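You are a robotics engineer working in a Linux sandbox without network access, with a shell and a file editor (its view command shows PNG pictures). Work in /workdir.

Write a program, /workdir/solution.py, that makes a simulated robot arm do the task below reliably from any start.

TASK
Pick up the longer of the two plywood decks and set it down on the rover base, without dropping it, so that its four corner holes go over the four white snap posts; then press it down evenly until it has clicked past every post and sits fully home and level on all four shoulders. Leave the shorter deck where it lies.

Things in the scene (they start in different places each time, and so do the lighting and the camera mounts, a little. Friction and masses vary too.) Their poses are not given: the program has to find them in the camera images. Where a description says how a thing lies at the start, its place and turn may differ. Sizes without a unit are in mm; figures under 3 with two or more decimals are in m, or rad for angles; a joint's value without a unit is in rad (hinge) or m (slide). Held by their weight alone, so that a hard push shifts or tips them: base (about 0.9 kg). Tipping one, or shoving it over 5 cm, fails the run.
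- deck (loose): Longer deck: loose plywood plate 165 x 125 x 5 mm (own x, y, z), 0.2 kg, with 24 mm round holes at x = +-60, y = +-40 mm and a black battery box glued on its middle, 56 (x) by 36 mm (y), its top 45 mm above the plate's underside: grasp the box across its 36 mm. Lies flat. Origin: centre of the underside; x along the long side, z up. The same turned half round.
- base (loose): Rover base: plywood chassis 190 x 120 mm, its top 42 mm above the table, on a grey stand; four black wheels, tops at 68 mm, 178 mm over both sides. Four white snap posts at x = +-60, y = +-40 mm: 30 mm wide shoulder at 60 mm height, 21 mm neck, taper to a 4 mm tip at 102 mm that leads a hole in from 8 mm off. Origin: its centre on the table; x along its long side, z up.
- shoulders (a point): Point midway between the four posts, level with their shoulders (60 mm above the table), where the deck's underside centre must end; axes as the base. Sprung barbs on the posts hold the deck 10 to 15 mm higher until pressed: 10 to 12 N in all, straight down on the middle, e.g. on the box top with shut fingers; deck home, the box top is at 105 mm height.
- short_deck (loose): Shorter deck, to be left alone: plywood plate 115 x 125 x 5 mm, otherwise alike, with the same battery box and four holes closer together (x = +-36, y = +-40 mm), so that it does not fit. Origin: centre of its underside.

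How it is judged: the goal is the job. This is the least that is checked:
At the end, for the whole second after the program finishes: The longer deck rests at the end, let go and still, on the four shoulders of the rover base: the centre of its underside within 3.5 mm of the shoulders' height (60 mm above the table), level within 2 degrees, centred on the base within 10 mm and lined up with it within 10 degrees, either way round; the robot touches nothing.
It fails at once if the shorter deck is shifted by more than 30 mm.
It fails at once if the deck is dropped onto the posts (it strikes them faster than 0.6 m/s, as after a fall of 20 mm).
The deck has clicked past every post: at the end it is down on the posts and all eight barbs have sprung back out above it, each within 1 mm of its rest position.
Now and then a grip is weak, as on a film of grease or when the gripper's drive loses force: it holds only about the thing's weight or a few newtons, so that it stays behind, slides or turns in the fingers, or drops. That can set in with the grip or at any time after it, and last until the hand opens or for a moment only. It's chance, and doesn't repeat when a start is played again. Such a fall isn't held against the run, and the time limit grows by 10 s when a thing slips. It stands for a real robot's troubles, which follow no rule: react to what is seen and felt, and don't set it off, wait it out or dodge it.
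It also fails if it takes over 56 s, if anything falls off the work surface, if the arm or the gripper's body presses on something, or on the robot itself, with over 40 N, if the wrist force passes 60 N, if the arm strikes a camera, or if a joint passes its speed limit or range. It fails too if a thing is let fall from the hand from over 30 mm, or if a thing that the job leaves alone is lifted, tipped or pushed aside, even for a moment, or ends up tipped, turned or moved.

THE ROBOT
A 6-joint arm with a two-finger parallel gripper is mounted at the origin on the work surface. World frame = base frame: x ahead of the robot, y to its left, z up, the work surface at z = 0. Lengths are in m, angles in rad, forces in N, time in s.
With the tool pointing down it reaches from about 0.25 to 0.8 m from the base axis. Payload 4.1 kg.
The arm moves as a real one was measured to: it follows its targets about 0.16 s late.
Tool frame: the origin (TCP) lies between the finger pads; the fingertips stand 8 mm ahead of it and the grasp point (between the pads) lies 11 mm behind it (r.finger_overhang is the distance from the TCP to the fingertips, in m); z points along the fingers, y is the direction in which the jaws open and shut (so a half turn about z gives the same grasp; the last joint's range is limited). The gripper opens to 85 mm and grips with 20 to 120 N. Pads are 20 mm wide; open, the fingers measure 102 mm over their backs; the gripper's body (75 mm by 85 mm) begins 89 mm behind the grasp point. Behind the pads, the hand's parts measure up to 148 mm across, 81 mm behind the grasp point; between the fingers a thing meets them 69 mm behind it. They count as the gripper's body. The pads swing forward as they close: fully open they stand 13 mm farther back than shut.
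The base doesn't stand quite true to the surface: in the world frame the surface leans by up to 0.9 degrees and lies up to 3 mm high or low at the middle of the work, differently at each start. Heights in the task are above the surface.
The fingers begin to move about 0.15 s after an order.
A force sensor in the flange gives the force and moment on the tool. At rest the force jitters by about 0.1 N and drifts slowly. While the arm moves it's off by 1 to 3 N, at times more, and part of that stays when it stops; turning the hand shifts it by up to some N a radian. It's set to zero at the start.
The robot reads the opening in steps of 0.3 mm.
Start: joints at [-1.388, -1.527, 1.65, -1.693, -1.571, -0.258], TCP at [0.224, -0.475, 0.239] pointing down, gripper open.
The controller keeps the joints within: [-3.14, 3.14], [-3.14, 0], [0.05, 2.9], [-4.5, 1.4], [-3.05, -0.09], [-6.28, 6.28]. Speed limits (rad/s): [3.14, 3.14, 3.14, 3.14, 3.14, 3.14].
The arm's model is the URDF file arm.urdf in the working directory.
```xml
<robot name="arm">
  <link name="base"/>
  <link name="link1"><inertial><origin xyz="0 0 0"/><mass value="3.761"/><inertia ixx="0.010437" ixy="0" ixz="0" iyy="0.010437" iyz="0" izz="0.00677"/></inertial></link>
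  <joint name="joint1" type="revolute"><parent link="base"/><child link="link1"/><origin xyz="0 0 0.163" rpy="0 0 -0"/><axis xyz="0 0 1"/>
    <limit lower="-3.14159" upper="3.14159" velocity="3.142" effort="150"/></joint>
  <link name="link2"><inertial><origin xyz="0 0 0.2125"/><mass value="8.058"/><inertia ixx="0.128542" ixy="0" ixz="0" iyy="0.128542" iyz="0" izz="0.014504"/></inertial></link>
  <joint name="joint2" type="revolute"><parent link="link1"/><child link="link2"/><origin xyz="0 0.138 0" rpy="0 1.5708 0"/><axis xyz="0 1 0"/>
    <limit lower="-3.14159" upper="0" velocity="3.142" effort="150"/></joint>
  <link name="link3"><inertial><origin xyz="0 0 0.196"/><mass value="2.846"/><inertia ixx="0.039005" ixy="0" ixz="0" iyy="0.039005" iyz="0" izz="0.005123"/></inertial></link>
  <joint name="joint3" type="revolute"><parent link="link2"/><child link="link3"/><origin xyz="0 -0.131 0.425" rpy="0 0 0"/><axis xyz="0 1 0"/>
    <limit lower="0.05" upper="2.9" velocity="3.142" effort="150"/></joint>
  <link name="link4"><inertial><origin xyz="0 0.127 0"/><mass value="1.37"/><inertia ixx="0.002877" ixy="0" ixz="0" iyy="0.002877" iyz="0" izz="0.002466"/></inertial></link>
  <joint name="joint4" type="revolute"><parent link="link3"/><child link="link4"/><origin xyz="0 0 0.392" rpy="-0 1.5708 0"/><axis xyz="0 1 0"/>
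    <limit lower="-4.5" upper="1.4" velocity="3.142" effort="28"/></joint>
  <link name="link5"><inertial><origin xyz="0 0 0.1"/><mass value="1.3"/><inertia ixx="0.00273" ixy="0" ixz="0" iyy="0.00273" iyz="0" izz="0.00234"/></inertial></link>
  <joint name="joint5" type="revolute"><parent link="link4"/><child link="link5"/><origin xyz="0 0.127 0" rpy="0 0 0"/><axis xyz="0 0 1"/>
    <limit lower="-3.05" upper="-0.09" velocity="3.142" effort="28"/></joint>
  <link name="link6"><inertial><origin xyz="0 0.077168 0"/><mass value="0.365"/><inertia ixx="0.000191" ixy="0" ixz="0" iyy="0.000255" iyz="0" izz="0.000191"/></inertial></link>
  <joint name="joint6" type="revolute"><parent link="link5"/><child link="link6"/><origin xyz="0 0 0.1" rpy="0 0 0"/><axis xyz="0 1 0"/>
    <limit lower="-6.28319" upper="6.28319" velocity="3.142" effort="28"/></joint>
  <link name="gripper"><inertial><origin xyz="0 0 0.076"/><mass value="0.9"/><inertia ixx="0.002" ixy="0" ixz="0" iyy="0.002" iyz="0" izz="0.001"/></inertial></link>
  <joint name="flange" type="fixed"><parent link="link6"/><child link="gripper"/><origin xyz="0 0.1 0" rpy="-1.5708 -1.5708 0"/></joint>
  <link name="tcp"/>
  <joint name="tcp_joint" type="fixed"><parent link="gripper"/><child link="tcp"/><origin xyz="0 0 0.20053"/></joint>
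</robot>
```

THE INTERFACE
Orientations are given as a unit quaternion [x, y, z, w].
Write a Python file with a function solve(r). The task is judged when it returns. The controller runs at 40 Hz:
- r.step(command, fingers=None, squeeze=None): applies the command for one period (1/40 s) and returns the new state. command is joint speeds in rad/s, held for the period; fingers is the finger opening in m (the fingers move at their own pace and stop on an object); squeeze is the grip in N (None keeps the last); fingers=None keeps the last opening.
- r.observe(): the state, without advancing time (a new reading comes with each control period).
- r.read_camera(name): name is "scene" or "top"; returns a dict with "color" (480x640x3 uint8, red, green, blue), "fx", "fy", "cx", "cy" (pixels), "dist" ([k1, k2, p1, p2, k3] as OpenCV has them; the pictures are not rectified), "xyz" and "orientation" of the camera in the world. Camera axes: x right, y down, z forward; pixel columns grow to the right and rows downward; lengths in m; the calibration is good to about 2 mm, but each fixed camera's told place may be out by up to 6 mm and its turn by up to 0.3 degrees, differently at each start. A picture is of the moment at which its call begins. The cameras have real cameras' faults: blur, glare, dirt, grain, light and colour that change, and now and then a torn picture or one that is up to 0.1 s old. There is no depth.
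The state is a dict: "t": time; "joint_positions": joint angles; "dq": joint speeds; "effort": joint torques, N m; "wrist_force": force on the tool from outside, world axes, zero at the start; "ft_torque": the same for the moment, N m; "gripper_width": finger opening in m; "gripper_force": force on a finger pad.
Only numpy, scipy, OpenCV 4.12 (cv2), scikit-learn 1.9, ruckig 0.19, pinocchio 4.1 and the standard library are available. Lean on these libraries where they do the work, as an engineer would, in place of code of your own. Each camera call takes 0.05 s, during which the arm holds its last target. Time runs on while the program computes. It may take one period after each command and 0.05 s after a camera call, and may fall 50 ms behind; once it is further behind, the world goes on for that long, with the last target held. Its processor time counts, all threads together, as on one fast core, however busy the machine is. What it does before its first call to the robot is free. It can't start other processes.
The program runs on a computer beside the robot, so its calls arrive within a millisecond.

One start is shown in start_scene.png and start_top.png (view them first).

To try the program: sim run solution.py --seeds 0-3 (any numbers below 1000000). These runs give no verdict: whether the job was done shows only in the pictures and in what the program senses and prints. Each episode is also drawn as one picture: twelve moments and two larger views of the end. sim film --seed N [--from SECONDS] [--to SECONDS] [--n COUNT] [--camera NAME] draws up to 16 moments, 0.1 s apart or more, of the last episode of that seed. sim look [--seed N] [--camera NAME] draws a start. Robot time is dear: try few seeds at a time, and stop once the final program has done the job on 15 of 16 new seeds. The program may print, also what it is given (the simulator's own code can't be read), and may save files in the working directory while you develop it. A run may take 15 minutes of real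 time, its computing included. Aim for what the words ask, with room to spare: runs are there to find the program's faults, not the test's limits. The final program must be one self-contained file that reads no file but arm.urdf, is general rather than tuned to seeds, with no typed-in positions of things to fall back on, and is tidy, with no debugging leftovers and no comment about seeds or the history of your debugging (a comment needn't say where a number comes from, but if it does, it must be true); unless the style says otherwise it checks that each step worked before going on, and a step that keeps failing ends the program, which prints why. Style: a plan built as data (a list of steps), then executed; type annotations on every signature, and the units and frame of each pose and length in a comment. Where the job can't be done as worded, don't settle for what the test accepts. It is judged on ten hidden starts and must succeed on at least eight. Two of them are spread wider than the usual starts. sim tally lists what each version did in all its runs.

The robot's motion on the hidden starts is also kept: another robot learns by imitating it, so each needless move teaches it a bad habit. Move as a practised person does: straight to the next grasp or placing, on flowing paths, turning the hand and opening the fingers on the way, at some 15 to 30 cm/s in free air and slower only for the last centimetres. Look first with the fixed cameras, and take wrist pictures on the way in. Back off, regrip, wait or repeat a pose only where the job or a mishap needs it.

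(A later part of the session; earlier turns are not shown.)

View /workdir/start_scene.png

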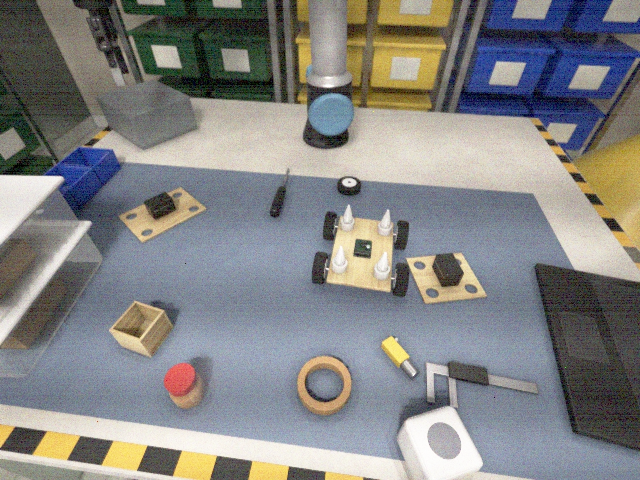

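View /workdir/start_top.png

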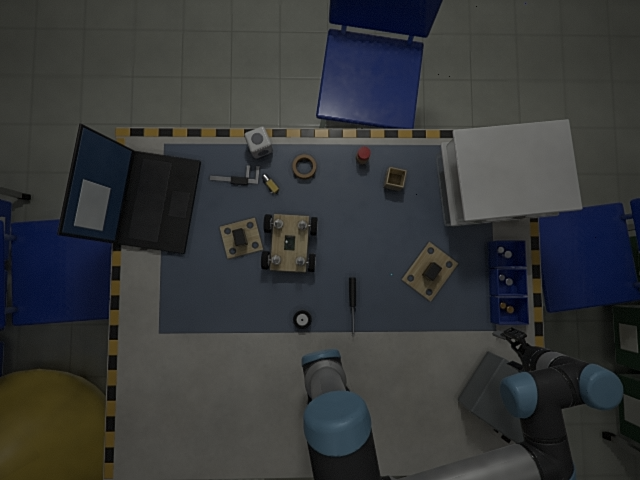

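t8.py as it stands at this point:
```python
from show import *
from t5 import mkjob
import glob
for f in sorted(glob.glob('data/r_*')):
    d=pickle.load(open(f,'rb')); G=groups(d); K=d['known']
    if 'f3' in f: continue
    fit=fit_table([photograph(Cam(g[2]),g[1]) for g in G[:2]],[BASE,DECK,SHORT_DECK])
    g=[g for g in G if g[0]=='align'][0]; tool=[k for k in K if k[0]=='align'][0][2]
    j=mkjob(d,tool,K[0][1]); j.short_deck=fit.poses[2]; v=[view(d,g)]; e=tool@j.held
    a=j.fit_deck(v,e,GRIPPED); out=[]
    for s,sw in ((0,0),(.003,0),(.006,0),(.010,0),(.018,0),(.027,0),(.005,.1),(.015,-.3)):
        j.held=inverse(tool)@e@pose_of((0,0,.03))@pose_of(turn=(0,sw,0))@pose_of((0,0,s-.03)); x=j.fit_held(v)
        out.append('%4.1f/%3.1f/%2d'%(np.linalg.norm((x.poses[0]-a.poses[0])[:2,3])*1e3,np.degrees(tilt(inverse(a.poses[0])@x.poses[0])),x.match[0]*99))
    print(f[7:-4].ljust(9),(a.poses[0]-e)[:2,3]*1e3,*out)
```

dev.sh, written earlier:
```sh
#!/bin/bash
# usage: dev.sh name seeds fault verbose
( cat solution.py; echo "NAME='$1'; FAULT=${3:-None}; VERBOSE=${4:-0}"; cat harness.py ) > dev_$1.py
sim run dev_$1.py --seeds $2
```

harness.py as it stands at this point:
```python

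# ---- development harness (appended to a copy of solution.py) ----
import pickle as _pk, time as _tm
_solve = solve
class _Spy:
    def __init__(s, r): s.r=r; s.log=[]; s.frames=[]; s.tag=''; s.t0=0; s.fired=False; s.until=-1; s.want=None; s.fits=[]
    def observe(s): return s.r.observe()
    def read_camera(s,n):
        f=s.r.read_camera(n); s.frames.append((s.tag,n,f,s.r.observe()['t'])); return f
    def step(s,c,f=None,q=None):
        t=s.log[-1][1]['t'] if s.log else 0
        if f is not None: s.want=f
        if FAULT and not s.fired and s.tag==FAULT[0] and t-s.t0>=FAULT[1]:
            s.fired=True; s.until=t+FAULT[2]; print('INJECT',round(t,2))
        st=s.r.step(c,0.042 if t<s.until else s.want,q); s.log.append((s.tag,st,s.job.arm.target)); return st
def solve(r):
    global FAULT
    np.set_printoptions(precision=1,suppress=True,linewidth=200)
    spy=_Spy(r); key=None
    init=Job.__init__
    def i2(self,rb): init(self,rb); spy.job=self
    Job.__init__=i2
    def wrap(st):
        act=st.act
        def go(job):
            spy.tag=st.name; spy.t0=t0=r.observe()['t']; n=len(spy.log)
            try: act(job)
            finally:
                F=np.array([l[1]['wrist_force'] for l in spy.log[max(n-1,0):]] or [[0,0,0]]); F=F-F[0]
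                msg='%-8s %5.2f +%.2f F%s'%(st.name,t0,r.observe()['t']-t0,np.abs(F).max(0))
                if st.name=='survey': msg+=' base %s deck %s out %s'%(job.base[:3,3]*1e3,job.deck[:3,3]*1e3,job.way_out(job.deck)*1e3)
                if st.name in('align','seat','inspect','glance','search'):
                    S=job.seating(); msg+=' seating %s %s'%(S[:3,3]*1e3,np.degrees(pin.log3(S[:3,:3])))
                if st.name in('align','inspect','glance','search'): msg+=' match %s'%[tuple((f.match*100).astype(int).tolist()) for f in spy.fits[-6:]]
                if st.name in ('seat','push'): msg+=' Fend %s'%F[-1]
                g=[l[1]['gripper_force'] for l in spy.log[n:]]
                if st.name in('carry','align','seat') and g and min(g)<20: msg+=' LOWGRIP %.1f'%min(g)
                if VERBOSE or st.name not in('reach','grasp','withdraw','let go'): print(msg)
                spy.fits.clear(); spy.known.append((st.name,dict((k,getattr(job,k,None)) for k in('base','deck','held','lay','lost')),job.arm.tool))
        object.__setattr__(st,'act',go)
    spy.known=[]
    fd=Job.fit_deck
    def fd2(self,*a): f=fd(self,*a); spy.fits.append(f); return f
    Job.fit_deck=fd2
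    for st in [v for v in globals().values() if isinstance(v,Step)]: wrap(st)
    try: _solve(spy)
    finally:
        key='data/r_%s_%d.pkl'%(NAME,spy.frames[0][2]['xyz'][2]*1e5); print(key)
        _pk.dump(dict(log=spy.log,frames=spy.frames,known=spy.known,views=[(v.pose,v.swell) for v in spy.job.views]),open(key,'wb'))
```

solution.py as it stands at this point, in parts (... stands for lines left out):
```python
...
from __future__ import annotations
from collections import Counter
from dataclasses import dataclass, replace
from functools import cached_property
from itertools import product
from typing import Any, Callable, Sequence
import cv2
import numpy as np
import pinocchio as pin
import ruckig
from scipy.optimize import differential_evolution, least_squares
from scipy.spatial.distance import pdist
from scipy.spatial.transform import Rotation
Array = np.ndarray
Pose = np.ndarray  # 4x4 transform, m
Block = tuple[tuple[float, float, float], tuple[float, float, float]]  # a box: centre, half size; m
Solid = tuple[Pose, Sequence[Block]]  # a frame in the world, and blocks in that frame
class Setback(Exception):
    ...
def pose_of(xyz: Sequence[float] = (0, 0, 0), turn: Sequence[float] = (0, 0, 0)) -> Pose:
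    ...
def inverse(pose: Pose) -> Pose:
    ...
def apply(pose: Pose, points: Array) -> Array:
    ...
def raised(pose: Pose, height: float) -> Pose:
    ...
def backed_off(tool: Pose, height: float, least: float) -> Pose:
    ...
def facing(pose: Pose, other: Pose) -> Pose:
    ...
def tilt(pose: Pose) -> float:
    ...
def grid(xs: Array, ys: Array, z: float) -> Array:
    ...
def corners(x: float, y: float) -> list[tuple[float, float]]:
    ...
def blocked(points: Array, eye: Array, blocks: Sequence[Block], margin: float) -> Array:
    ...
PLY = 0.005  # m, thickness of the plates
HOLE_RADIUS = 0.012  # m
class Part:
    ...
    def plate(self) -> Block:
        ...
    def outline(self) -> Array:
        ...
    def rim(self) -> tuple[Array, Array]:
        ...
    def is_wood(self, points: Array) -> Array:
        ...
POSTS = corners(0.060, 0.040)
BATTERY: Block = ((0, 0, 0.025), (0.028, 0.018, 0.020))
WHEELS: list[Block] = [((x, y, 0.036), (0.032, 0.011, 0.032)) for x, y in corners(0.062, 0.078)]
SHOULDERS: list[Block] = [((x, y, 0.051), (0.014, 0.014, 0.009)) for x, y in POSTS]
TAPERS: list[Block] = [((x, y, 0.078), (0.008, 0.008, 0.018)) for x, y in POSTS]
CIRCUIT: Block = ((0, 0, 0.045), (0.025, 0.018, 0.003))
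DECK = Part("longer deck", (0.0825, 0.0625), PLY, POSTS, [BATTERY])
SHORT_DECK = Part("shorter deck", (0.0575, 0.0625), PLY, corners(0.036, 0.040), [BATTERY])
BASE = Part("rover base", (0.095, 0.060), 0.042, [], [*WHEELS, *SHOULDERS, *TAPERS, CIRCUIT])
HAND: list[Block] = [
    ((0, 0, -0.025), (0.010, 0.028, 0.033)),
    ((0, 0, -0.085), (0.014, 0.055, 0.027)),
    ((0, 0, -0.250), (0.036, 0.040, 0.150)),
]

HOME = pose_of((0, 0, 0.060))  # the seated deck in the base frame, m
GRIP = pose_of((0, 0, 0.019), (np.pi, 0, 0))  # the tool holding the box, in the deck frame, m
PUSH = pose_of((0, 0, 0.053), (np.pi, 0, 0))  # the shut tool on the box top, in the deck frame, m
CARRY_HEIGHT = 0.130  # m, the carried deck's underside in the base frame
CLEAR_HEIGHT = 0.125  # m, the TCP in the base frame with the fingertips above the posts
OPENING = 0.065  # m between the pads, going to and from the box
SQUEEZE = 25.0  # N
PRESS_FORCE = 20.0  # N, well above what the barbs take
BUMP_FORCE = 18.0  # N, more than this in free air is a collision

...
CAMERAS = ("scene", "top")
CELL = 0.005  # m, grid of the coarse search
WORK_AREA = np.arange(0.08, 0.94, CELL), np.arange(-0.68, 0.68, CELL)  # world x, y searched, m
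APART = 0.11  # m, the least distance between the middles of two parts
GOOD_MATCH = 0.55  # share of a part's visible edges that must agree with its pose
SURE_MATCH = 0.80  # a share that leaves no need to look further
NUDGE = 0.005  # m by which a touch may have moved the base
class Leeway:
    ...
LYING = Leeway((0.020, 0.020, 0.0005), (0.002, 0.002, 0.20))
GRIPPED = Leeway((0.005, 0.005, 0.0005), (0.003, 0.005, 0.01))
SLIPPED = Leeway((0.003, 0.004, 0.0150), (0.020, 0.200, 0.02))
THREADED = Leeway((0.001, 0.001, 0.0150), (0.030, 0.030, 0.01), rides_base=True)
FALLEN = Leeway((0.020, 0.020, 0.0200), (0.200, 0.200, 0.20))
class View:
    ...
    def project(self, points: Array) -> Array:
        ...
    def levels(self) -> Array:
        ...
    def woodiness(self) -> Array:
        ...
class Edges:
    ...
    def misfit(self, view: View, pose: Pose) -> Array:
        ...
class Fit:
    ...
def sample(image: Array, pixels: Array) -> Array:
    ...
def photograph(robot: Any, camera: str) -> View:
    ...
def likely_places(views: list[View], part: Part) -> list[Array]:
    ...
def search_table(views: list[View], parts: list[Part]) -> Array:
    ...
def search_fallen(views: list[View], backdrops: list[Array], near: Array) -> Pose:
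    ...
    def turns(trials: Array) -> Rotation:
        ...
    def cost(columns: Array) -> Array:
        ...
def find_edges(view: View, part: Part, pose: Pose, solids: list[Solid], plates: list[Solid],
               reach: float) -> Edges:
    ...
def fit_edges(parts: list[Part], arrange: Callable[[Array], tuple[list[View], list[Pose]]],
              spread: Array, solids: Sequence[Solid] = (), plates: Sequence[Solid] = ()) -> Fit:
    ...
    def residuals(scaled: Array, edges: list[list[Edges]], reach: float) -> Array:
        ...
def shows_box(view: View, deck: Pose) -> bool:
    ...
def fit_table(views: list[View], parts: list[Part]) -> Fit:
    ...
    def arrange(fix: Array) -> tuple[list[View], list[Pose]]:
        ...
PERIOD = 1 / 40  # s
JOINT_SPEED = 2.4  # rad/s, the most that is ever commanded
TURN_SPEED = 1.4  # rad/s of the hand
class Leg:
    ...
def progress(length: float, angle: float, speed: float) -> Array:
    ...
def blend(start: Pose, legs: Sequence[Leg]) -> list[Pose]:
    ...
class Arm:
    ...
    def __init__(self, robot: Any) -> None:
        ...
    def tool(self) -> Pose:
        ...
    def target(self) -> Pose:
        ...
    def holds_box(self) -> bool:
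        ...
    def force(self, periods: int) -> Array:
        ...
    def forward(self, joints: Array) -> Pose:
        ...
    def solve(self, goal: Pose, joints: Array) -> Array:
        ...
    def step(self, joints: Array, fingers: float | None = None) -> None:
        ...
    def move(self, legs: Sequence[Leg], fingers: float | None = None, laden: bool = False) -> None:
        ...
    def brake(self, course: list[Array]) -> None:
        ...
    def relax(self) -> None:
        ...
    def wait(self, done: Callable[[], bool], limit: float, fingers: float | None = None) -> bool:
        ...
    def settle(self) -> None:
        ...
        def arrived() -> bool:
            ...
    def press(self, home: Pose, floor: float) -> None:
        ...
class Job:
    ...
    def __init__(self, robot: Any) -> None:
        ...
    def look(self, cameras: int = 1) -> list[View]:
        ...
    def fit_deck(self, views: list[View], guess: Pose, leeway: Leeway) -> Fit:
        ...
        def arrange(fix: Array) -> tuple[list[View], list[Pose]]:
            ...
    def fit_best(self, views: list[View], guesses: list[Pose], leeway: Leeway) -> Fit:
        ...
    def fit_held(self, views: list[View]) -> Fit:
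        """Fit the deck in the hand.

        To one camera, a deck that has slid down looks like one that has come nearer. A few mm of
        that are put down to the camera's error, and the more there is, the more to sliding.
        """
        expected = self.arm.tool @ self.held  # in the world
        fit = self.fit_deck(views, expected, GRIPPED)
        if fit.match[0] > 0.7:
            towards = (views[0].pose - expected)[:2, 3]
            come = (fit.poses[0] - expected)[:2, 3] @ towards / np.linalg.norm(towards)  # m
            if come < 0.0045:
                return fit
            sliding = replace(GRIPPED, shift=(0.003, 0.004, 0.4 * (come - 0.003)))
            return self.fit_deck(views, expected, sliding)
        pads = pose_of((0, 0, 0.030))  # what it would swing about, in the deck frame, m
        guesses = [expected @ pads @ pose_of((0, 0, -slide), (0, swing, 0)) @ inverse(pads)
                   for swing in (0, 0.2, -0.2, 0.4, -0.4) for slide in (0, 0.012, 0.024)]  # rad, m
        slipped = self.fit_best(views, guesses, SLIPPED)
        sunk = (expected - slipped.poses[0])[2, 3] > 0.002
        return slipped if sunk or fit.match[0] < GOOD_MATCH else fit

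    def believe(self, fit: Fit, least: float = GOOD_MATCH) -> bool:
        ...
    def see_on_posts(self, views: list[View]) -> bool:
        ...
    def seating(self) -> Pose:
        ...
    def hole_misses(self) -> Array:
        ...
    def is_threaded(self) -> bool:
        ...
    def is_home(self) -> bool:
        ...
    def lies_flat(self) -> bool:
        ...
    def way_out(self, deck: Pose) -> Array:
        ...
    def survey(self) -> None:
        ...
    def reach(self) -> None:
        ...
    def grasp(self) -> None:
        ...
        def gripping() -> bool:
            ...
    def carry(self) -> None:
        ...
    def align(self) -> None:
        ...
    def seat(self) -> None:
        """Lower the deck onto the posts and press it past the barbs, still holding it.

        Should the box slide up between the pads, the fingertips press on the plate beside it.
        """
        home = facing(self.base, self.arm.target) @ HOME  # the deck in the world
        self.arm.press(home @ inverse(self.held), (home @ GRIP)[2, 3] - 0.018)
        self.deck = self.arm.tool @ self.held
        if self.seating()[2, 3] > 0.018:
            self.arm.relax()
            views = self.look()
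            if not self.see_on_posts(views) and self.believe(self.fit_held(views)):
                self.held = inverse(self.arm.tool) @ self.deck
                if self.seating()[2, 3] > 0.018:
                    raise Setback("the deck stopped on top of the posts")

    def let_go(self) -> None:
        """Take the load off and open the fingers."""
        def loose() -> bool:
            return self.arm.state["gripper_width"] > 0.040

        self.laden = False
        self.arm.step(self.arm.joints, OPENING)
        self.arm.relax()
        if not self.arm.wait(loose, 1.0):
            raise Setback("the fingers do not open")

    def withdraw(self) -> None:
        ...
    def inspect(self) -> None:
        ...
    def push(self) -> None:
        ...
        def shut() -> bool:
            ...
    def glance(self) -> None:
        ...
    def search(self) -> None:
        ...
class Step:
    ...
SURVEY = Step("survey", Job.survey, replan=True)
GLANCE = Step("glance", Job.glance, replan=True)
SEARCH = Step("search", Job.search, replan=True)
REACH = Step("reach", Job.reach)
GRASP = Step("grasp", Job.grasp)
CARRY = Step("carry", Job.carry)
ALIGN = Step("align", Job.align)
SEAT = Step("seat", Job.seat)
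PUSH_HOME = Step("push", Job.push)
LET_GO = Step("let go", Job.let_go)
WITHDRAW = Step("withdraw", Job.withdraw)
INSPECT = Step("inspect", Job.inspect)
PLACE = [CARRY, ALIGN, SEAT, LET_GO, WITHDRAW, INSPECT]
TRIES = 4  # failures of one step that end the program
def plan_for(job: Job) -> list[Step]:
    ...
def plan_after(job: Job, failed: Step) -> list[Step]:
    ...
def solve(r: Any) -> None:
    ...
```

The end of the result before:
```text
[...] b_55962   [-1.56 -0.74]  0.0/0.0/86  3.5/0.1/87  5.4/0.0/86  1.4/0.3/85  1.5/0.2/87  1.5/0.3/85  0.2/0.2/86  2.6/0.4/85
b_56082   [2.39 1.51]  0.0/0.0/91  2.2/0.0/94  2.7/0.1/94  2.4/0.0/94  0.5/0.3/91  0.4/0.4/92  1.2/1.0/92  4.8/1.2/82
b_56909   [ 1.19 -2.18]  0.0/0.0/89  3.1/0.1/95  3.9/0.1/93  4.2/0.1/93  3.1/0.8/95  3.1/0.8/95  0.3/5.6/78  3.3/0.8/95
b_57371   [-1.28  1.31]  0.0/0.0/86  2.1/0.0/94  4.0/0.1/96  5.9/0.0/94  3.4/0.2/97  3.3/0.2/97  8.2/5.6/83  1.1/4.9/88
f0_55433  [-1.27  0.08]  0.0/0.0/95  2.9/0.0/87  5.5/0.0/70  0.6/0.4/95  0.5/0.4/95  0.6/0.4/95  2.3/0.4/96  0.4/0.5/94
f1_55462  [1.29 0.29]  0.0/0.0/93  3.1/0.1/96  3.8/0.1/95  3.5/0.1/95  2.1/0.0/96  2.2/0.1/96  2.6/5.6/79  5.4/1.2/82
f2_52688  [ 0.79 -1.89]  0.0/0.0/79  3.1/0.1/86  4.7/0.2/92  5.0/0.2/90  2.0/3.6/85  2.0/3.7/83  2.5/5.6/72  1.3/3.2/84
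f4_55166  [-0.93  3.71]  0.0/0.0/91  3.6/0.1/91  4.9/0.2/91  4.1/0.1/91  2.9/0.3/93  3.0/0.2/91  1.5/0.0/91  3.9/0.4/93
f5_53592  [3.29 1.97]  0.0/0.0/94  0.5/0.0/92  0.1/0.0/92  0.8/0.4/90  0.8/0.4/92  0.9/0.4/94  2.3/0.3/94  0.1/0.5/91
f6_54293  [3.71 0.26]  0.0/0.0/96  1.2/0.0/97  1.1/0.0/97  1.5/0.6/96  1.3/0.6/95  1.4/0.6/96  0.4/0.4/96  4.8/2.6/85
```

```bash
cd /workdir; python - <<'E'
s=open('solution.py').read()
a="sliding = replace(GRIPPED, shift=(0.003, 0.004, 0.4 * (come - 0.003)))"
assert a in s
s=s.replace(a,"sliding = replace(SLIPPED, shift=(0.003, 0.004, 0.4 * (come - 0.003)))")
open('solution.py','w').write(s)
h=open('harness.py').read()
h=h.replace("st=s.r.step(c,0.042 if t<s.until else s.want,q)","if s.want and s.want>.05 and s.fired: s.until=-1\n        st=s.r.step(c,(FAULT+(0.042,))[3] if t<s.until else s.want,q)")
h=h.replace("            try: act(job)","            if FAULT and FAULT[0]=='miss' and st.name=='seat' and not spy.fired: spy.fired=True; job.held=pose_of((0.016,0,0))@job.held\n            try: act(job)")
open('harness.py','w').write(h)
E
python t8.py | cut -c1-150 | awk '{print $1,$(NF-4),$(NF-3),$(NF-1),$NF}' | column -c 200;  ./dev.sh m 20 "('miss',0,0)" 1; ./dev.sh w 21 "('carry',1.2,30,0.0357)" 1
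```

```text
seed 20: ran (19.36 s, 0.43 s of it while the program computed)
  peaks (forces smoothed over 0.04 s; joint_speed as a share of its limit): {'wrist_N': 39.71, 'joint_speed': 0.37}
  printed:
    survey    0.00 +0.56 F[0 0 0] base [ 542.  -131.8    1.2] deck [439.9 325.1  -3.6] out [0. 0. 0.]
    reach     0.56 +3.88 F[4.7 1.4 1.7]
    grasp     4.43 +0.38 F[2.1 0.6 2.7]
    carry     4.81 +2.80 F[3.6 7.2 5.2]
    align     7.61 +0.35 F[0.9 1.4 0.8] seating [ 0.8 -4.1 69.9] [-0.   0.1 -0.2] match [(92, 100)]
    seat      7.96 +1.37 F[13.8  4.  50.5] seating [ 3.8 -4.3 31.8] [-0.8  2.1 -1.5] Fend [-4.3 -0.4 22.1]
    9.1 s, seat: the deck stopped on top of the posts
    carry     9.33 +0.93 F[ 4.9  0.8 23.7]
    align    10.26 +0.25 F[0.3 0.6 0.4] seating [-0.7 -1.5 70.3] [-0.1  0.3 -0.1] match [(66, 100), (89, 100)]
    seat     10.51 +1.60 F[ 6.9  4.3 29.2] seating [ 3.9  0.8 35.5] [-0.9  2.5  0.1] Fend [-4.8  3.  22. ]
    11.9 s, seat: the deck stopped on top of the posts
    carry    12.11 +0.90 F[ 5.6  3.5 24.3]
    align    13.01 +0.22 F[0.5 0.2 0.3] seating [-0.1 -0.1 70.4] [-0.2  0.2  0. ] match [(85, 100)]
    seat     13.23 +3.52 F[ 5.5  3.6 27.2] seating [ 0.6 -0.5 -6.3] [-0.2 -0.2  0. ] Fend [-5.1  3.  26. ]
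    let go   16.76 +0.20 F[ 5.8  4.2 24.2]
    withdraw 16.96 +0.80 F[0.8 0.7 1.6]
    inspect  17.76 +0.30 F[0.6 0.9 1.1] seating [-0.1  0.4  1.8] [0.1 0.  0.1] match [(100, 96)]
    The deck is home on all four shoulders.
    data/r_m_57545.pkl
seed 20 drawn, picture: /workdir/pics/film_35_20.png
1 run
seed 21: ran (12.87 s, 0.28 s of it while the program computed)
  peaks (forces smoothed over 0.04 s; joint_speed as a share of its limit): {'wrist_N': 19.05, 'joint_speed': 0.41}
  printed:
    survey    0.00 +0.57 F[0 0 0] base [615.8 -41.2  -0.5] deck [488.9 281.2   0.3] out [0. 0. 0.]
    reach     0.57 +3.75 F[1.4 2.5 2.1]
    grasp     4.33 +0.38 F[0.4 0.9 2. ]
    INJECT 5.9
    carry     4.70 +2.38 F[2.6 1.9 5.3] LOWGRIP 6.5
    align     7.08 +0.33 F[0.6 1.7 0.7] seating [ 2.  -1.5 70. ] [ 0.  -0.1 -0.2] match [(100, 100)] LOWGRIP 6.5
    seat      7.40 +2.88 F[ 5.1  1.9 20.9] seating [-0.8 -0.   0. ] [0.  0.2 0. ] Fend [-1.2  1.1 20.8] LOWGRIP 5.8
    let go   10.28 +0.20 F[ 1.5  1.9 19.3]
    withdraw 10.47 +0.80 F[1.  0.8 1.1]
    inspect  11.28 +0.30 F[0.6 0.5 0.4] seating [-0.1  0.   1.7] [ 0.3 -0.  -0. ] match [(82, 80)]
    The deck is home on all four shoulders.
    data/r_w_56483.pkl
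seed 21 drawn, picture: /workdir/pics/film_36_21.png
1 run
bash: column: command not found
```

```bash
cd /workdir; python - <<'E'
s=open('solution.py').read()
def rep(a,b):
    global s
    assert s.count(a)==1,a
    s=s.replace(a,b)
def between(a,b,new):
    global s
    i=s.index(a); j=s.index(b,i)
    s=s[:i]+new+s[j:]
between("        if self.seating()[2, 3] > 0.018:\n            self.arm.relax()","    def let_go(",'''        height = self.seating()[2, 3]  # m above home
        if height < 0.018:
            return
        # Either the deck hung low in the fingers and is home, or it has missed the tips.
        self.arm.relax()
        views = self.look()
        perched = [raised(self.deck @ pose_of((x, 0, 0)), TIPS - height) for x in (0, 0.012, -0.012)]
        if not self.see_on_posts(views) and self.believe(self.fit_best(views, perched, LYING)):
            self.held = inverse(self.arm.tool) @ self.deck
            raise Setback("the deck stopped on top of the posts")

''')
rep("CARRY_HEIGHT = ","TIPS = 0.042  # m, the posts' tips above the shoulders\nCARRY_HEIGHT = ")
open('solution.py','w').write(s)
E
python t8.py | cut -c1-150;  ./dev.sh m 20 "('miss',0,0)" 1; ./dev.sh w 23 "('carry',1.4,30,0.03595)" 1
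```

```text
a_52465   [-2.38  3.39]  0.0/0.0/95  3.3/0.1/96  6.5/0.1/87  0.6/0.3/94  0.7/0.3/96  0.6/0.3/95  2.5/0.5/92  3.4/1.7/82
a_55636   [1.79 1.02]  0.0/0.0/97  2.7/0.6/96  3.4/0.7/95  2.9/0.7/96  0.4/0.6/97  0.6/0.6/99  2.7/5.7/69  0.5/0.6/83
a_56159   [ 1.5  -0.89]  0.0/0.0/95  2.5/0.1/95  4.1/1.2/95  4.3/1.2/95  0.9/0.2/95  0.9/0.2/95  2.1/5.7/69  4.1/2.4/79
b_54133   [0.32 1.07]  0.0/0.0/86  3.1/0.1/86  4.6/0.5/87  4.0/0.4/87  1.6/0.6/87  1.8/0.5/87  0.6/0.8/87  2.5/0.4/86
b_54728   [-2.94 -1.49]  0.0/0.0/95  3.0/0.1/96  6.0/0.2/95  8.1/1.5/94  2.2/0.3/96  2.1/0.3/96  0.8/0.4/96  2.1/0.3/96
b_55559   [ 6.25 -1.79]  1.1/0.5/76  2.3/0.4/76  3.4/0.4/76  5.9/0.6/77  5.5/0.5/77  5.5/0.5/77  9.0/1.0/77  7.7/0.8/77
b_55866   [-1.02  0.4 ]  0.0/0.0/97  2.0/0.0/88  4.0/0.1/84  7.3/2.5/89  0.5/1.1/99  0.5/1.1/99  4.4/2.1/99  2.4/1.1/81
b_55962   [-1.56 -0.74]  0.0/0.0/86  3.5/0.1/87  6.1/1.0/87  1.4/0.3/85  1.5/0.2/87  1.5/0.3/85  0.2/0.2/86  2.6/0.4/85
b_56082   [2.39 1.51]  0.0/0.0/91  2.2/0.2/92  2.8/0.3/94  2.5/0.2/94  0.5/0.3/91  0.4/0.4/92  1.2/1.0/92  4.8/1.2/82
b_56909   [ 1.19 -2.18]  0.0/0.0/89  3.1/0.1/95  4.1/0.9/95  4.4/0.9/95  3.1/0.8/95  3.1/0.8/95  0.3/5.6/78  3.3/0.8/95
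b_57371   [-1.28  1.31]  0.0/0.0/86  2.1/0.0/94  4.0/0.1/96  4.7/1.5/93  3.4/0.2/97  3.3/0.2/97  3.7/0.3/96  1.1/4.9/88
f0_55433  [-1.27  0.08]  0.0/0.0/95  2.9/0.0/87  5.5/0.0/70  0.6/0.4/95  0.5/0.4/95  0.6/0.4/95  2.3/0.4/96  0.4/0.5/94
f1_55462  [1.29 0.29]  0.0/0.0/93  3.1/0.1/96  4.2/0.6/96  3.9/0.5/96  2.1/0.0/96  2.2/0.1/96  2.6/5.6/79  5.4/1.2/82
f2_52688  [ 0.79 -1.89]  0.0/0.0/79  3.1/0.1/86  5.1/0.8/94  5.6/0.9/94  2.0/3.6/85  2.0/3.7/83  2.5/5.6/72  1.3/3.2/84
f4_55166  [-0.93  3.71]  0.0/0.0/91  3.6/0.1/91  5.2/0.7/93  4.7/0.6/93  2.9/0.3/93  3.0/0.2/91  1.5/0.0/91  3.9/0.4/93
f5_53592  [3.29 1.97]  0.0/0.0/94  1.4/0.7/91  0.9/0.6/92  0.8/0.4/90  0.8/0.4/92  0.9/0.4/94  2.3/0.3/94  0.1/0.5/91
f6_54293  [3.71 0.26]  0.0/0.0/96  1.4/0.3/95  1.3/0.3/95  1.5/0.6/96  1.3/0.6/95  1.4/0.6/96  0.4/0.4/96  4.8/2.6/85
m_57545   [ 1.66 -4.31]  0.0/0.0/91  3.5/0.1/88  4.0/0.6/89  2.9/0.4/89  0.1/0.9/89  0.7/0.7/83  2.4/5.7/73  0.6/0.7/89
w_56483   [-1.16  1.56]  0.0/0.0/99  2.5/0.1/99  5.0/0.3/96  5.7/1.2/97  1.7/0.2/99  1.6/0.2/99  2.4/0.2/99  0.4/0.9/99
seed 20: ran (15.85 s, 0.33 s of it while the program computed)
  peaks (forces smoothed over 0.04 s; joint_speed as a share of its limit): {'wrist_N': 39.9, 'joint_speed': 0.37}
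  printed:
    survey    0.00 +0.57 F[0 0 0] base [ 542.  -131.8    1.2] deck [439.9 325.1  -3.6] out [0. 0. 0.]
    reach     0.57 +3.88 F[4.6 1.9 1.9]
    grasp     4.44 +0.38 F[2.1 1.3 2.4]
    carry     4.82 +2.80 F[3.6 6.9 5.3]
    align     7.62 +0.35 F[1.3 1.6 0.9] seating [ 0.9 -4.1 69.9] [-0.   0.1 -0.2] match [(92, 100)]
    seat      7.97 +1.33 F[13.9  3.8 50.5] seating [14.8 -1.3 42.1] [-0.2 -0.2 -0.1] Fend [-4.5 -0.3 22.1]
    9.1 s, seat: the deck stopped on top of the posts
    carry     9.30 +0.90 F[ 5.2  1.  23.5]
    align    10.20 +0.28 F[0.2 0.7 0.9] seating [ 0.5 -0.1 70. ] [-0.   0.1 -0.1] match [(92, 100)]
    seat     10.47 +2.78 F[ 8.5  3.7 30. ] seating [ 0.3 -0.4  0.4] [-0.1 -0.2  0. ] Fend [-8.1  3.7 30. ]
    let go   13.25 +0.20 F[ 7.7  3.8 27.5]
    withdraw 13.45 +0.80 F[1.9 0.8 2. ]
    inspect  14.25 +0.30 F[0.8 0.3 1. ] seating [ 0.1 -0.1  0.8] [-0.3  0.5  0. ] match [(100, 96)]
    The deck is home on all four shoulders.
    data/r_m_57545.pkl
seed 20 drawn, picture: /workdir/pics/film_37_20.png
1 run
seed 23: ran (11.75 s, 0.28 s of it while the program computed)
  peaks (forces smoothed over 0.04 s; joint_speed as a share of its limit): {'wrist_N': 27.39, 'joint_speed': 0.18}
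  printed:
    survey    0.00 +0.57 F[0 0 0] base [628.5   1.3  -0.9] deck [ 456.5 -406.3    0.9] out [0. 0. 0.]
    reach     0.57 +1.95 F[3.3 4.2 1.4]
    grasp     2.52 +0.38 F[1.8 2.6 2.1]
    INJECT 4.3
    carry     2.90 +2.70 F[1.9 3.4 4.6] LOWGRIP 1.9
    align     5.60 +0.35 F[0.9 0.8 0.7] seating [-0.7  2.9 70. ] [ 0.  -0.1 -0.4] match [(98, 100)] LOWGRIP 1.9
    seat      5.95 +3.17 F[ 9.4  1.9 29.3] seating [-0.6  0.1 -2.7] [ 0.   0.2 -0. ] Fend [-8.9  1.7 29. ] LOWGRIP 1.1
    let go    9.12 +0.20 F[ 9.9  2.3 26.5]
    withdraw  9.32 +0.80 F[0.8 1.2 1.6]
    inspect  10.12 +0.32 F[0.8 0.4 0.7] seating [-0.3  0.   2.8] [ 0.9  0.1 -0.1] match [(100, 88)]
    The deck is home on all four shoulders.
    data/r_w_55032.pkl
seed 23 drawn, picture: /workdir/pics/film_38_23.png
1 run
```

```bash
cd /workdir; sed -i 's/GRIP = pose_of((0, 0, 0.019)/GRIP = pose_of((0, 0, 0.021)/; s/pads = pose_of((0, 0, 0.030))/pads = pose_of((0, 0, 0.032))/' solution.py; awk 'length>100{print FILENAME": "FNR": "length}' solution.py; sed -n '95,560p' solution.py
```

```text
solution.py: 770: 103
solution.py: 826: 101
solution.py: 858: 101
    centre, half = np.array(blocks).transpose(1, 0, 2)
    ray = (eye - points)[..., None, :] + 1e-9
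    middle, spread = (centre - points[..., None, :]) / ray, (half + margin) / np.abs(ray)
    enter, leave = (middle - spread).max(axis=-1), (middle + spread).min(axis=-1)
    return np.any((enter < leave) & (leave > 0), axis=-1)


# ------------------------------------------------------------------------ the parts and the hand

PLY = 0.005  # m, thickness of the plates
HOLE_RADIUS = 0.012  # m


@dataclass(frozen=True)
class Part:
    """A plywood plate with things on it. Lengths in m, in the part's own frame."""

    name: str
    half: tuple[float, float]  # half length and half width of the plate
    top: float  # height of the plate's upper face
    holes: list[tuple[float, float]]  # centres of its round holes
    blocks: list[Block]  # what is fixed to it

    @property
    def plate(self) -> Block:
        return (0, 0, self.top - PLY / 2), (*self.half, PLY / 2)

    @property
    def outline(self) -> Array:
        """Corners (4, 3) of the plate's underside."""
        return np.c_[corners(*self.half), np.full(4, self.top - PLY)]

    @cached_property
    def rim(self) -> tuple[Array, Array]:
        """Points (n, 3) on the upper face's edges, and unit normals pointing out of the wood."""
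        points, normals = [], []
        for axis, side in product((0, 1), (-1, 1)):
            span = self.half[1 - axis] - 0.006
            for along in np.linspace(-span, span, int(span / 0.003)):
                points.append(np.roll([side * self.half[axis], along], axis))
                normals.append(np.roll([side, 0], axis))
        for centre, angle in product(self.holes, np.arange(10) * np.pi / 5):
            outward = np.array([np.cos(angle), np.sin(angle)])
            points.append(centre + HOLE_RADIUS * outward)
            normals.append(-outward)
        count = len(points)
        return np.c_[points, np.full(count, self.top)], np.c_[normals, np.zeros(count)]

    def is_wood(self, points: Array) -> Array:
        """Whether bare wood shows from straight above at each point (..., 3)."""
        xy = points[..., :2]
        wood = np.all(np.abs(xy) < self.half, axis=-1)
        for centre in self.holes:
            wood &= np.linalg.norm(xy - centre, axis=-1) > HOLE_RADIUS
        for centre, half in self.blocks:
            wood &= np.any(np.abs(xy - centre[:2]) > half[:2], axis=-1)
        return wood


# Shapes: m, each in its own part's frame; the hand in the tool frame.
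POSTS = corners(0.060, 0.040)
BATTERY: Block = ((0, 0, 0.025), (0.028, 0.018, 0.020))
WHEELS: list[Block] = [((x, y, 0.036), (0.032, 0.011, 0.032)) for x, y in corners(0.062, 0.078)]
SHOULDERS: list[Block] = [((x, y, 0.051), (0.014, 0.014, 0.009)) for x, y in POSTS]
TAPERS: list[Block] = [((x, y, 0.078), (0.008, 0.008, 0.018)) for x, y in POSTS]
CIRCUIT: Block = ((0, 0, 0.045), (0.025, 0.018, 0.003))
DECK = Part("longer deck", (0.0825, 0.0625), PLY, POSTS, [BATTERY])
SHORT_DECK = Part("shorter deck", (0.0575, 0.0625), PLY, corners(0.036, 0.040), [BATTERY])
BASE = Part("rover base", (0.095, 0.060), 0.042, [], [*WHEELS, *SHOULDERS, *TAPERS, CIRCUIT])
HAND: list[Block] = [
    ((0, 0, -0.025), (0.010, 0.028, 0.033)),
    ((0, 0, -0.085), (0.014, 0.055, 0.027)),
    ((0, 0, -0.250), (0.036, 0.040, 0.150)),
]

HOME = pose_of((0, 0, 0.060))  # the seated deck in the base frame, m
GRIP = pose_of((0, 0, 0.021), (np.pi, 0, 0))  # the tool holding the box, in the deck frame, m
PUSH = pose_of((0, 0, 0.053), (np.pi, 0, 0))  # the shut tool on the box top, in the deck frame, m
TIPS = 0.042  # m, the posts' tips above the shoulders
CARRY_HEIGHT = 0.130  # m, the carried deck's underside in the base frame
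CLEAR_HEIGHT = 0.125  # m, the TCP in the base frame with the fingertips above the posts
OPENING = 0.065  # m between the pads, going to and from the box
SQUEEZE = 25.0  # N
PRESS_FORCE = 20.0  # N, well above what the barbs take
BUMP_FORCE = 18.0  # N, more than this in free air is a collision

# ------------------------------------------------------------------------------------ vision

CAMERAS = ("scene", "top")
CELL = 0.005  # m, grid of the coarse search
WORK_AREA = np.arange(0.08, 0.94, CELL), np.arange(-0.68, 0.68, CELL)  # world x, y searched, m
APART = 0.11  # m, the least distance between the middles of two parts
GOOD_MATCH = 0.55  # share of a part's visible edges that must agree with its pose
SURE_MATCH = 0.80  # a share that leaves no need to look further
NUDGE = 0.005  # m by which a touch may have moved the base


@dataclass(frozen=True)
class Leeway:
    """How far the deck may be from a guess at its pose, along and about the deck's axes."""

    shift: tuple[float, float, float]  # m
    turn: tuple[float, float, float]  # rad
    rides_base: bool = False  # whether it moves when the base does


LYING = Leeway((0.020, 0.020, 0.0005), (0.002, 0.002, 0.20))
GRIPPED = Leeway((0.005, 0.005, 0.0005), (0.003, 0.005, 0.01))
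SLIPPED = Leeway((0.003, 0.004, 0.0150), (0.020, 0.200, 0.02))
THREADED = Leeway((0.001, 0.001, 0.0150), (0.030, 0.030, 0.01), rides_base=True)
FALLEN = Leeway((0.020, 0.020, 0.0200), (0.200, 0.200, 0.20))


@dataclass(frozen=True)
class View:
    """A rectified picture and the camera that took it."""

    wood: Array  # red minus blue, in which plywood is bright
    lens: Array  # 3x3 camera matrix, px
    pose: Pose  # the camera in the world, m
    swell: float = 0.0  # px by which blur pushes the wood's edges outward

    def project(self, points: Array) -> Array:
        """Pixels (..., 2) of world points (..., 3; m)."""
        seen = (points - self.pose[:3, 3]) @ (self.pose[:3, :3] @ self.lens.T)
        return seen[..., :2] / seen[..., 2:]

    def levels(self) -> Array:
        """The picture's usual values for the table and for plywood."""
        middle = self.project(grid(*WORK_AREA, 0)[20:-20, 30:-30])
        return np.percentile(sample(self.wood, middle), [35, 97])

    def woodiness(self) -> Array:
        """The picture scaled to 0 for the table and 1 for plywood."""
        table, wood = self.levels()
        return np.clip((self.wood - table) / max(wood - table, 1.0), 0, 1).astype(np.float32)


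@dataclass(frozen=True)
class Edges:
    """Points on one part's edges and where one picture shows them."""

    points: Array  # (n, 3) in the part's frame, m
    pixels: Array  # (n, 2) px
    normals: Array  # (n, 2) unit vectors in the picture, out of the wood
    weights: Array  # (n,) low where the edge's place is uncertain
    sought: int  # how many points should have been visible

    def misfit(self, view: View, pose: Pose) -> Array:
        """Weighted distances (px) from the seen edges with the part at a world pose."""
        gaps = view.project(apply(pose, self.points)) - self.pixels
        return (np.sum(gaps * self.normals, axis=1) + view.swell) * self.weights


@dataclass(frozen=True)
class Fit:
    views: list[View]
    poses: list[Pose]  # each part in the world, m
    match: Array  # for each part, the share of its visible edges that agree


def sample(image: Array, pixels: Array) -> Array:
    """The image's values at pixels (rows, columns, 2)."""
    return cv2.remap(image, pixels.astype(np.float32), None, cv2.INTER_LINEAR,
                     borderMode=cv2.BORDER_REPLICATE)


def photograph(robot: Any, camera: str) -> View:
    """The median of three pictures, which thins out grain and drops a torn one."""
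    frames = [robot.read_camera(camera) for _ in range(3)]
    told = frames[0]
    lens = np.array([[told["fx"], 0, told["cx"]], [0, told["fy"], told["cy"]], [0, 0, 1]])
    a, b, c = (f["color"][..., 0].astype(np.float32) - f["color"][..., 2] for f in frames)
    median = np.clip(c, np.minimum(a, b), np.maximum(a, b))
    wood = cv2.undistort(median, lens, np.asarray(told["dist"], float))
    pose = pose_of(told["xyz"], Rotation.from_quat(told["orientation"]).as_rotvec())
    return View(cv2.GaussianBlur(wood, (0, 0), 0.7), lens, pose)


def likely_places(views: list[View], part: Part) -> list[Array]:
    """The three best places for a level part, each as score, x, y (m), yaw (rad) in the world."""
    plane = grid(*WORK_AREA, part.top)
    chart = sum(sample(view.woodiness(), view.project(plane)) for view in views)
    reach = int((np.hypot(*part.half) + 0.010) / CELL)  # cells
    steps = np.arange(-reach, reach + 1) * CELL
    patch, centres = grid(steps, steps, 0), plane[reach:-reach, reach:-reach, :2].reshape(-1, 2)
    yaws, scores = np.radians(np.arange(0, 180, 5)), []
    for yaw in yaws:
        stencil = part.is_wood(apply(pose_of(turn=(0, 0, -yaw)), patch)).astype(np.float32)
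        stencil = cv2.GaussianBlur(stencil, (0, 0), 0.8)
        scores.append(cv2.matchTemplate(chart, stencil, cv2.TM_CCOEFF_NORMED).ravel())
    best, best_yaw, places = np.max(scores, axis=0), yaws[np.argmax(scores, axis=0)], []
    for _ in range(3):
        peak = best.argmax()
        places.append(np.r_[best[peak], centres[peak], best_yaw[peak]])
        best[np.linalg.norm(centres - centres[peak], axis=1) < APART] = -1
    return places


def search_table(views: list[View], parts: list[Part]) -> Array:
    """Rough x, y (m) and yaw (rad) in the world of each part, no two in the same place."""
    choices = np.array(list(product(*(likely_places(views, part) for part in parts))))
    totals = [choice[:, 0].sum() - np.sum(pdist(choice[:, 1:3]) < APART) for choice in choices]
    return choices[np.argmax(totals), :, 1:]


def search_fallen(views: list[View], backdrops: list[Array], near: Array) -> Pose:
    """Rough world pose of a deck lying at any slant around the world points near (n, 3; m).

    It is the pose that best explains how the views differ from the backdrops without the deck.
    """
    spots = grid(np.linspace(-0.077, 0.077, 14), np.linspace(-0.057, 0.057, 11), PLY).reshape(-1, 3)
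    spots = spots[replace(DECK, blocks=[]).is_wood(spots)]  # deck frame, m
    gains = []
    for view, backdrop in zip(views, backdrops):
        wood = view.woodiness()
        change = np.abs(wood - backdrop)
        gains.append(cv2.GaussianBlur(np.dstack([change - (1 - wood), change - wood]), (0, 0), 1))

    def turns(trials: Array) -> Rotation:
        lean = Rotation.from_rotvec(trials[:, 3:] * (1, 1, 0))
        return lean * Rotation.from_rotvec(trials[:, 3:] * (0, 0, 1))

    def cost(columns: Array) -> Array:
        trials = columns.T  # rows of x, y, z (m), lean about x and y, yaw (rad), in the world
        turn = turns(trials)
        points = spots @ turn.as_matrix().transpose(0, 2, 1) + trials[:, None, :3]
        total = np.zeros(len(trials))
        for view, gain in zip(views, gains):
            eye = turn.apply(view.pose[:3, 3] - trials[:, :3], inverse=True)
            behind_box = blocked(spots, eye[:, None], DECK.blocks, 0.0)
            values = sample(gain, view.project(points))
            area = np.maximum(eye[:, 2], 0) / np.linalg.norm(eye, axis=1)
            total -= area * np.where(behind_box, values[..., 1], values[..., 0]).mean(axis=1)
        return total

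    low, high = near.min(axis=0) - 0.12, near.max(axis=0) + 0.12
    bounds = [*zip(low[:2], high[:2]), (-0.005, 0.115), (-1.1, 1.1), (-1.1, 1.1), (-2.0, 2.0)]
    best = differential_evolution(cost, bounds, strategy="randtobest1bin", popsize=30, maxiter=110,
                                  recombination=0.9, polish=False, vectorized=True,
                                  updating="deferred").x
    return pose_of(best[:3], turns(best[None]).as_rotvec()[0])


def find_edges(view: View, part: Part, pose: Pose, solids: list[Solid], plates: list[Solid],
               reach: float) -> Edges:
    """Seek the edges of a part at a world pose up to reach (px) from where they are expected.

    Solids may hide an edge; plates are other plywood, which may also lie behind it.
    """
    points, normals = part.rim
    world, eye = apply(pose, points), view.pose[:3, 3]
    hidden, on_wood = np.zeros((2, len(points)), bool)
    for frame, blocks in solids + plates:
        back = inverse(frame)
        hidden |= blocked(apply(back, world), apply(back, eye), blocks, 0.003)
    for frame, blocks in plates:
        onward = apply(inverse(frame), world), apply(inverse(frame), 2 * world - eye)
        inside = blocked(*onward, [(c, (x - 0.005, y - 0.005, z)) for c, (x, y, z) in blocks], 0.0)
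        on_wood |= inside
        hidden |= blocked(*onward, blocks, 0.003) & ~inside  # too near the other's edge to tell

    # Where the plate's side shows, the wood ends at its foot; against wood, somewhere on the side.
    side_shows = np.sum((apply(inverse(pose), eye) - points) * normals, axis=1) > 0
    points = points - np.outer(side_shows * np.where(on_wood, 0.5, 1.0), (0, 0, PLY))
    pixels = view.project(apply(pose, points))
    along = view.project(apply(pose, points + 0.001 * np.cross((0, 0, 1), normals))) - pixels
    across = np.c_[-along[:, 1], along[:, 0]] / np.linalg.norm(along, axis=1)[:, None]

    offsets = np.arange(-reach - 0.5, reach + 0.6, 0.25)  # px
    spots, gap = pixels[:, None] + offsets[:, None] * across[:, None], 0.75 * across[:, None]
    fall = sample(view.wood, spots - gap) - sample(view.wood, spots + gap)
    fall = cv2.GaussianBlur(fall, (7, 1), 1.5)
    peak, strength = fall.argmax(axis=1), fall.max(axis=1) * ~hidden
    found = strength > max(1.0, 0.3 * np.percentile(strength, 90))
    rows = np.flatnonzero(found & (peak > 1) & (peak < len(offsets) - 2))
    left, middle, right = (fall[rows, peak[rows] + k] for k in (-1, 0, 1))
    shift = offsets[peak[rows]] + 0.125 * (left - right) / (left - 2 * middle + right - 1e-9)
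    return Edges(points[rows], pixels[rows] + shift[:, None] * across[rows], across[rows],
                 np.where(on_wood, 0.3, 1.0)[rows], int(np.sum(~hidden & (found | ~on_wood))))


def fit_edges(parts: list[Part], arrange: Callable[[Array], tuple[list[View], list[Pose]]],
              spread: Array, solids: Sequence[Solid] = (), plates: Sequence[Solid] = ()) -> Fit:
    """Fit the parts to their edges in the views, among other solids and plywood plates.

    arrange turns corrections, expected to be of the size spread, into views and world poses.
    """
    def residuals(scaled: Array, edges: list[list[Edges]], reach: float) -> Array:
        views, poses = arrange(scaled * spread)
        miss = np.concatenate([e.misfit(view, pose) for view, row in zip(views, edges)
                               for e, pose in zip(row, poses)])
        return np.r_[miss / 0.7 / (1 + (4 * miss / reach) ** 2) ** 0.35, scaled]

    scaled = np.zeros(len(spread))
    for reach in (6, 3, 2):  # px
        views, poses = arrange(scaled * spread)
        fittings = [(pose, part.blocks) for part, pose in zip(parts, poses)] + [*solids]
        boards = [(pose, [part.plate]) for part, pose in zip(parts, poses)] + [*plates]
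        edges = [[find_edges(view, part, poses[i], fittings, boards[:i] + boards[i + 1:], reach)
                  for i, part in enumerate(parts)] for view in views]
        scaled = least_squares(residuals, scaled, x_scale="jac", max_nfev=5, ftol=1e-3,
                               args=(edges, reach)).x
    views, poses = arrange(scaled * spread)
    agree = [[np.sum(np.abs(e.misfit(view, pose)) < 0.7) for e, pose in zip(row, poses)]
             for view, row in zip(views, edges)]
    sought = [[e.sought for e in row] for row in edges]
    return Fit(views, poses, np.sum(agree, axis=0) / np.maximum(np.sum(sought, axis=0), 25))


def shows_box(view: View, deck: Pose) -> bool:
    """Whether a deck at a world pose has its battery box, which tells it from the bare chassis."""
    across = np.linspace(-1, 1, 7)
    box, plate = (sample(view.wood, view.project(apply(deck, spots))) for spots in (
        grid(0.015 * across, 0.010 * across, 0.030), grid(0.070 * across, 0.055 * across, PLY)))
    table, wood = view.levels()
    return bool(np.percentile(plate, 70) - np.median(box) > 0.25 * (wood - table))


def fit_table(views: list[View], parts: list[Part]) -> Fit:
    """Find parts that rest on the table, together with its lean and the cameras' errors."""
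    places = search_table(views, parts)
    middle = np.mean(places, axis=0) * (1, 1, 0)

    def arrange(fix: Array) -> tuple[list[View], list[Pose]]:
        mounts, (height, *lean), moves = np.split(fix, [7 * len(views), 7 * len(views) + 3])
        table = pose_of(middle + (0, 0, height), (*lean, 0)) @ pose_of(-middle)
        return ([replace(view, pose=view.pose @ pose_of(mount[:3], mount[3:6]), swell=mount[6])
                 for view, mount in zip(views, mounts.reshape(-1, 7))],
                [table @ pose_of((x, y, 0), (0, 0, yaw))
                 for x, y, yaw in places + moves.reshape(-1, 3)])

    spread = np.r_[([0.003] * 3 + [0.0025] * 3 + [0.3]) * len(views),  # cameras: m, rad, px
                   0.002, 0.008, 0.008,  # table: m, rad
                   [0.05, 0.05, 0.5] * len(parts)]  # parts: m, rad
    return fit_edges(parts, arrange, spread)


# ------------------------------------------------------------------------------------ motion

PERIOD = 1 / 40  # s
JOINT_SPEED = 2.4  # rad/s, the most that is ever commanded
TURN_SPEED = 1.4  # rad/s of the hand


@dataclass(frozen=True)
class Leg:
    """One straight stroke of a path."""

    goal: Pose  # the tool in the world, m
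    speed: float  # m/s
    lead: float = 0.0  # s by which it starts before the previous leg ends, rounding the corner


def progress(length: float, angle: float, speed: float) -> Array:
    """Jerk-limited progress, 0 to 1 by period, along length (m) and angle (rad) at speed (m/s)."""
    length, angle = max(length, 1e-4), max(angle, 1e-4)
    task, stroke = ruckig.InputParameter(1), ruckig.Trajectory(1)
    push = min(0.8 / length, 4.0 / angle)
    task.current_position, task.target_position = [0.0], [1.0]
    task.max_velocity = [min(speed / length, TURN_SPEED / angle)]
    task.max_acceleration, task.max_jerk = [push], [6 * push]
    ruckig.Ruckig(1).calculate(task, stroke)
    times = np.arange(PERIOD, stroke.duration + PERIOD, PERIOD)
    return np.array([stroke.at_time(t)[0][0] for t in times])


def blend(start: Pose, legs: Sequence[Leg]) -> list[Pose]:
    """Tool poses in the world, one per period, along legs that overlap in time."""
    strokes, end, previous = [], 0, start
    for leg in legs:
        shift = leg.goal[:3, 3] - previous[:3, 3]
        turn = pin.log3(leg.goal[:3, :3] @ previous[:3, :3].T)
        shares = progress(np.linalg.norm(shift), np.linalg.norm(turn), leg.speed)
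        begin = max(end - round(leg.lead / PERIOD), end - len(shares), 0)
        strokes.append((np.r_[np.zeros(begin), shares], shift, turn))
        end, previous = begin + len(shares), leg.goal
    path = [start.copy() for _ in range(end)]
    for shares, shift, turn in strokes:
        for pose, share in zip(path, np.r_[shares, np.ones(end - len(shares))]):
            pose[:3, 3] += share * shift
            pose[:3, :3] = pin.exp3(share * turn) @ pose[:3, :3]
    return path


class Arm:
    """Moves the tool through world poses and reports what it feels."""

    def __init__(self, robot: Any) -> None:
        self.robot = robot
        self.model = pin.buildModelFromUrdf("arm.urdf")
        self.data = self.model.createData()
        self.frame = self.model.getFrameId("tcp")
        self.state = robot.observe()
        self.joints = np.array(self.state["joint_positions"])  # as commanded, rad
        self.forces = [np.array(self.state["wrist_force"])]  # latest readings, world axes, N

    @property
    def tool(self) -> Pose:
        """Where the tool is in the world."""
        return self.forward(np.array(self.state["joint_positions"]))

    @property
    def target(self) -> Pose:
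        """Where the tool has been told to be in the world."""
        return self.forward(self.joints)

    @property
    def holds_box(self) -> bool:
        return 0.028 < self.state["gripper_width"] < 0.045

    def force(self, periods: int) -> Array:
        """Force on the tool (N, world axes), averaged over the last periods."""
        return np.mean(self.forces[-periods:], axis=0)

    def forward(self, joints: Array) -> Pose:
        """The tool in the world at these joint angles (rad)."""
        pin.framesForwardKinematics(self.model, self.data, joints)
        return self.data.oMf[self.frame].homogeneous.copy()

    def solve(self, goal: Pose, joints: Array) -> Array:
        """Joint angles (rad), near those given, that put the tool at a world pose."""
        for _ in range(8):
            error = pin.log6(inverse(self.forward(joints)) @ goal).vector
            if np.linalg.norm(error) < 1e-6:
                if np.all(joints > self.model.lowerPositionLimit + 0.03) and np.all(
                        joints < self.model.upperPositionLimit - 0.03):
                    return joints
                break
            jacobian = pin.computeFrameJacobian(self.model, self.data, joints, self.frame)
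            joints = joints + np.linalg.solve(jacobian, error)
        raise Setback("the path leads out of the arm's reach")

    def step(self, joints: Array, fingers: float | None = None) -> None:
        """One period towards joint angles (rad), with the fingers sent to an opening (m)."""
        speeds = (joints - self.joints) / PERIOD
        speeds /= max(1.0, np.abs(speeds).max() / JOINT_SPEED)
        self.joints = self.joints + speeds * PERIOD
        self.state = self.robot.step(speeds, fingers, SQUEEZE)
        self.forces = self.forces[-7:] + [np.array(self.state["wrist_force"])]

    def move(self, legs: Sequence[Leg], fingers: float | None = None, laden: bool = False) -> None:
        """Follow the legs; stop if the tool bumps something or, when laden, loses the deck."""
        course = [self.joints]
        for pose in blend(self.target, legs):
            course.append(self.solve(pose, course[-1]))
        calm = self.force(2)
        for index, joints in enumerate(course[1:]):
            self.step(joints, fingers)
            while np.abs(joints - self.joints).max() > 1e-9:
                self.step(joints)
            if laden and not self.holds_box:
                self.brake(course[index + 1:])
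                raise Setback("the deck slipped out of the fingers")
            force = self.force(2)
            if min(np.linalg.norm(force - calm), np.linalg.norm(force)) > BUMP_FORCE:
                self.relax()
                raise Setback("the tool bumped into something")

    def brake(self, course: list[Array]) -> None:
        """Slow to a stop along the rest of a course of joint angles (rad)."""
        rest = np.array(course)
        for place in np.cumsum(np.linspace(0.85, 0.0, 7)):
            self.step(np.array([np.interp(place, range(len(rest)), angles) for angles in rest.T]))

    def relax(self) -> None:
```

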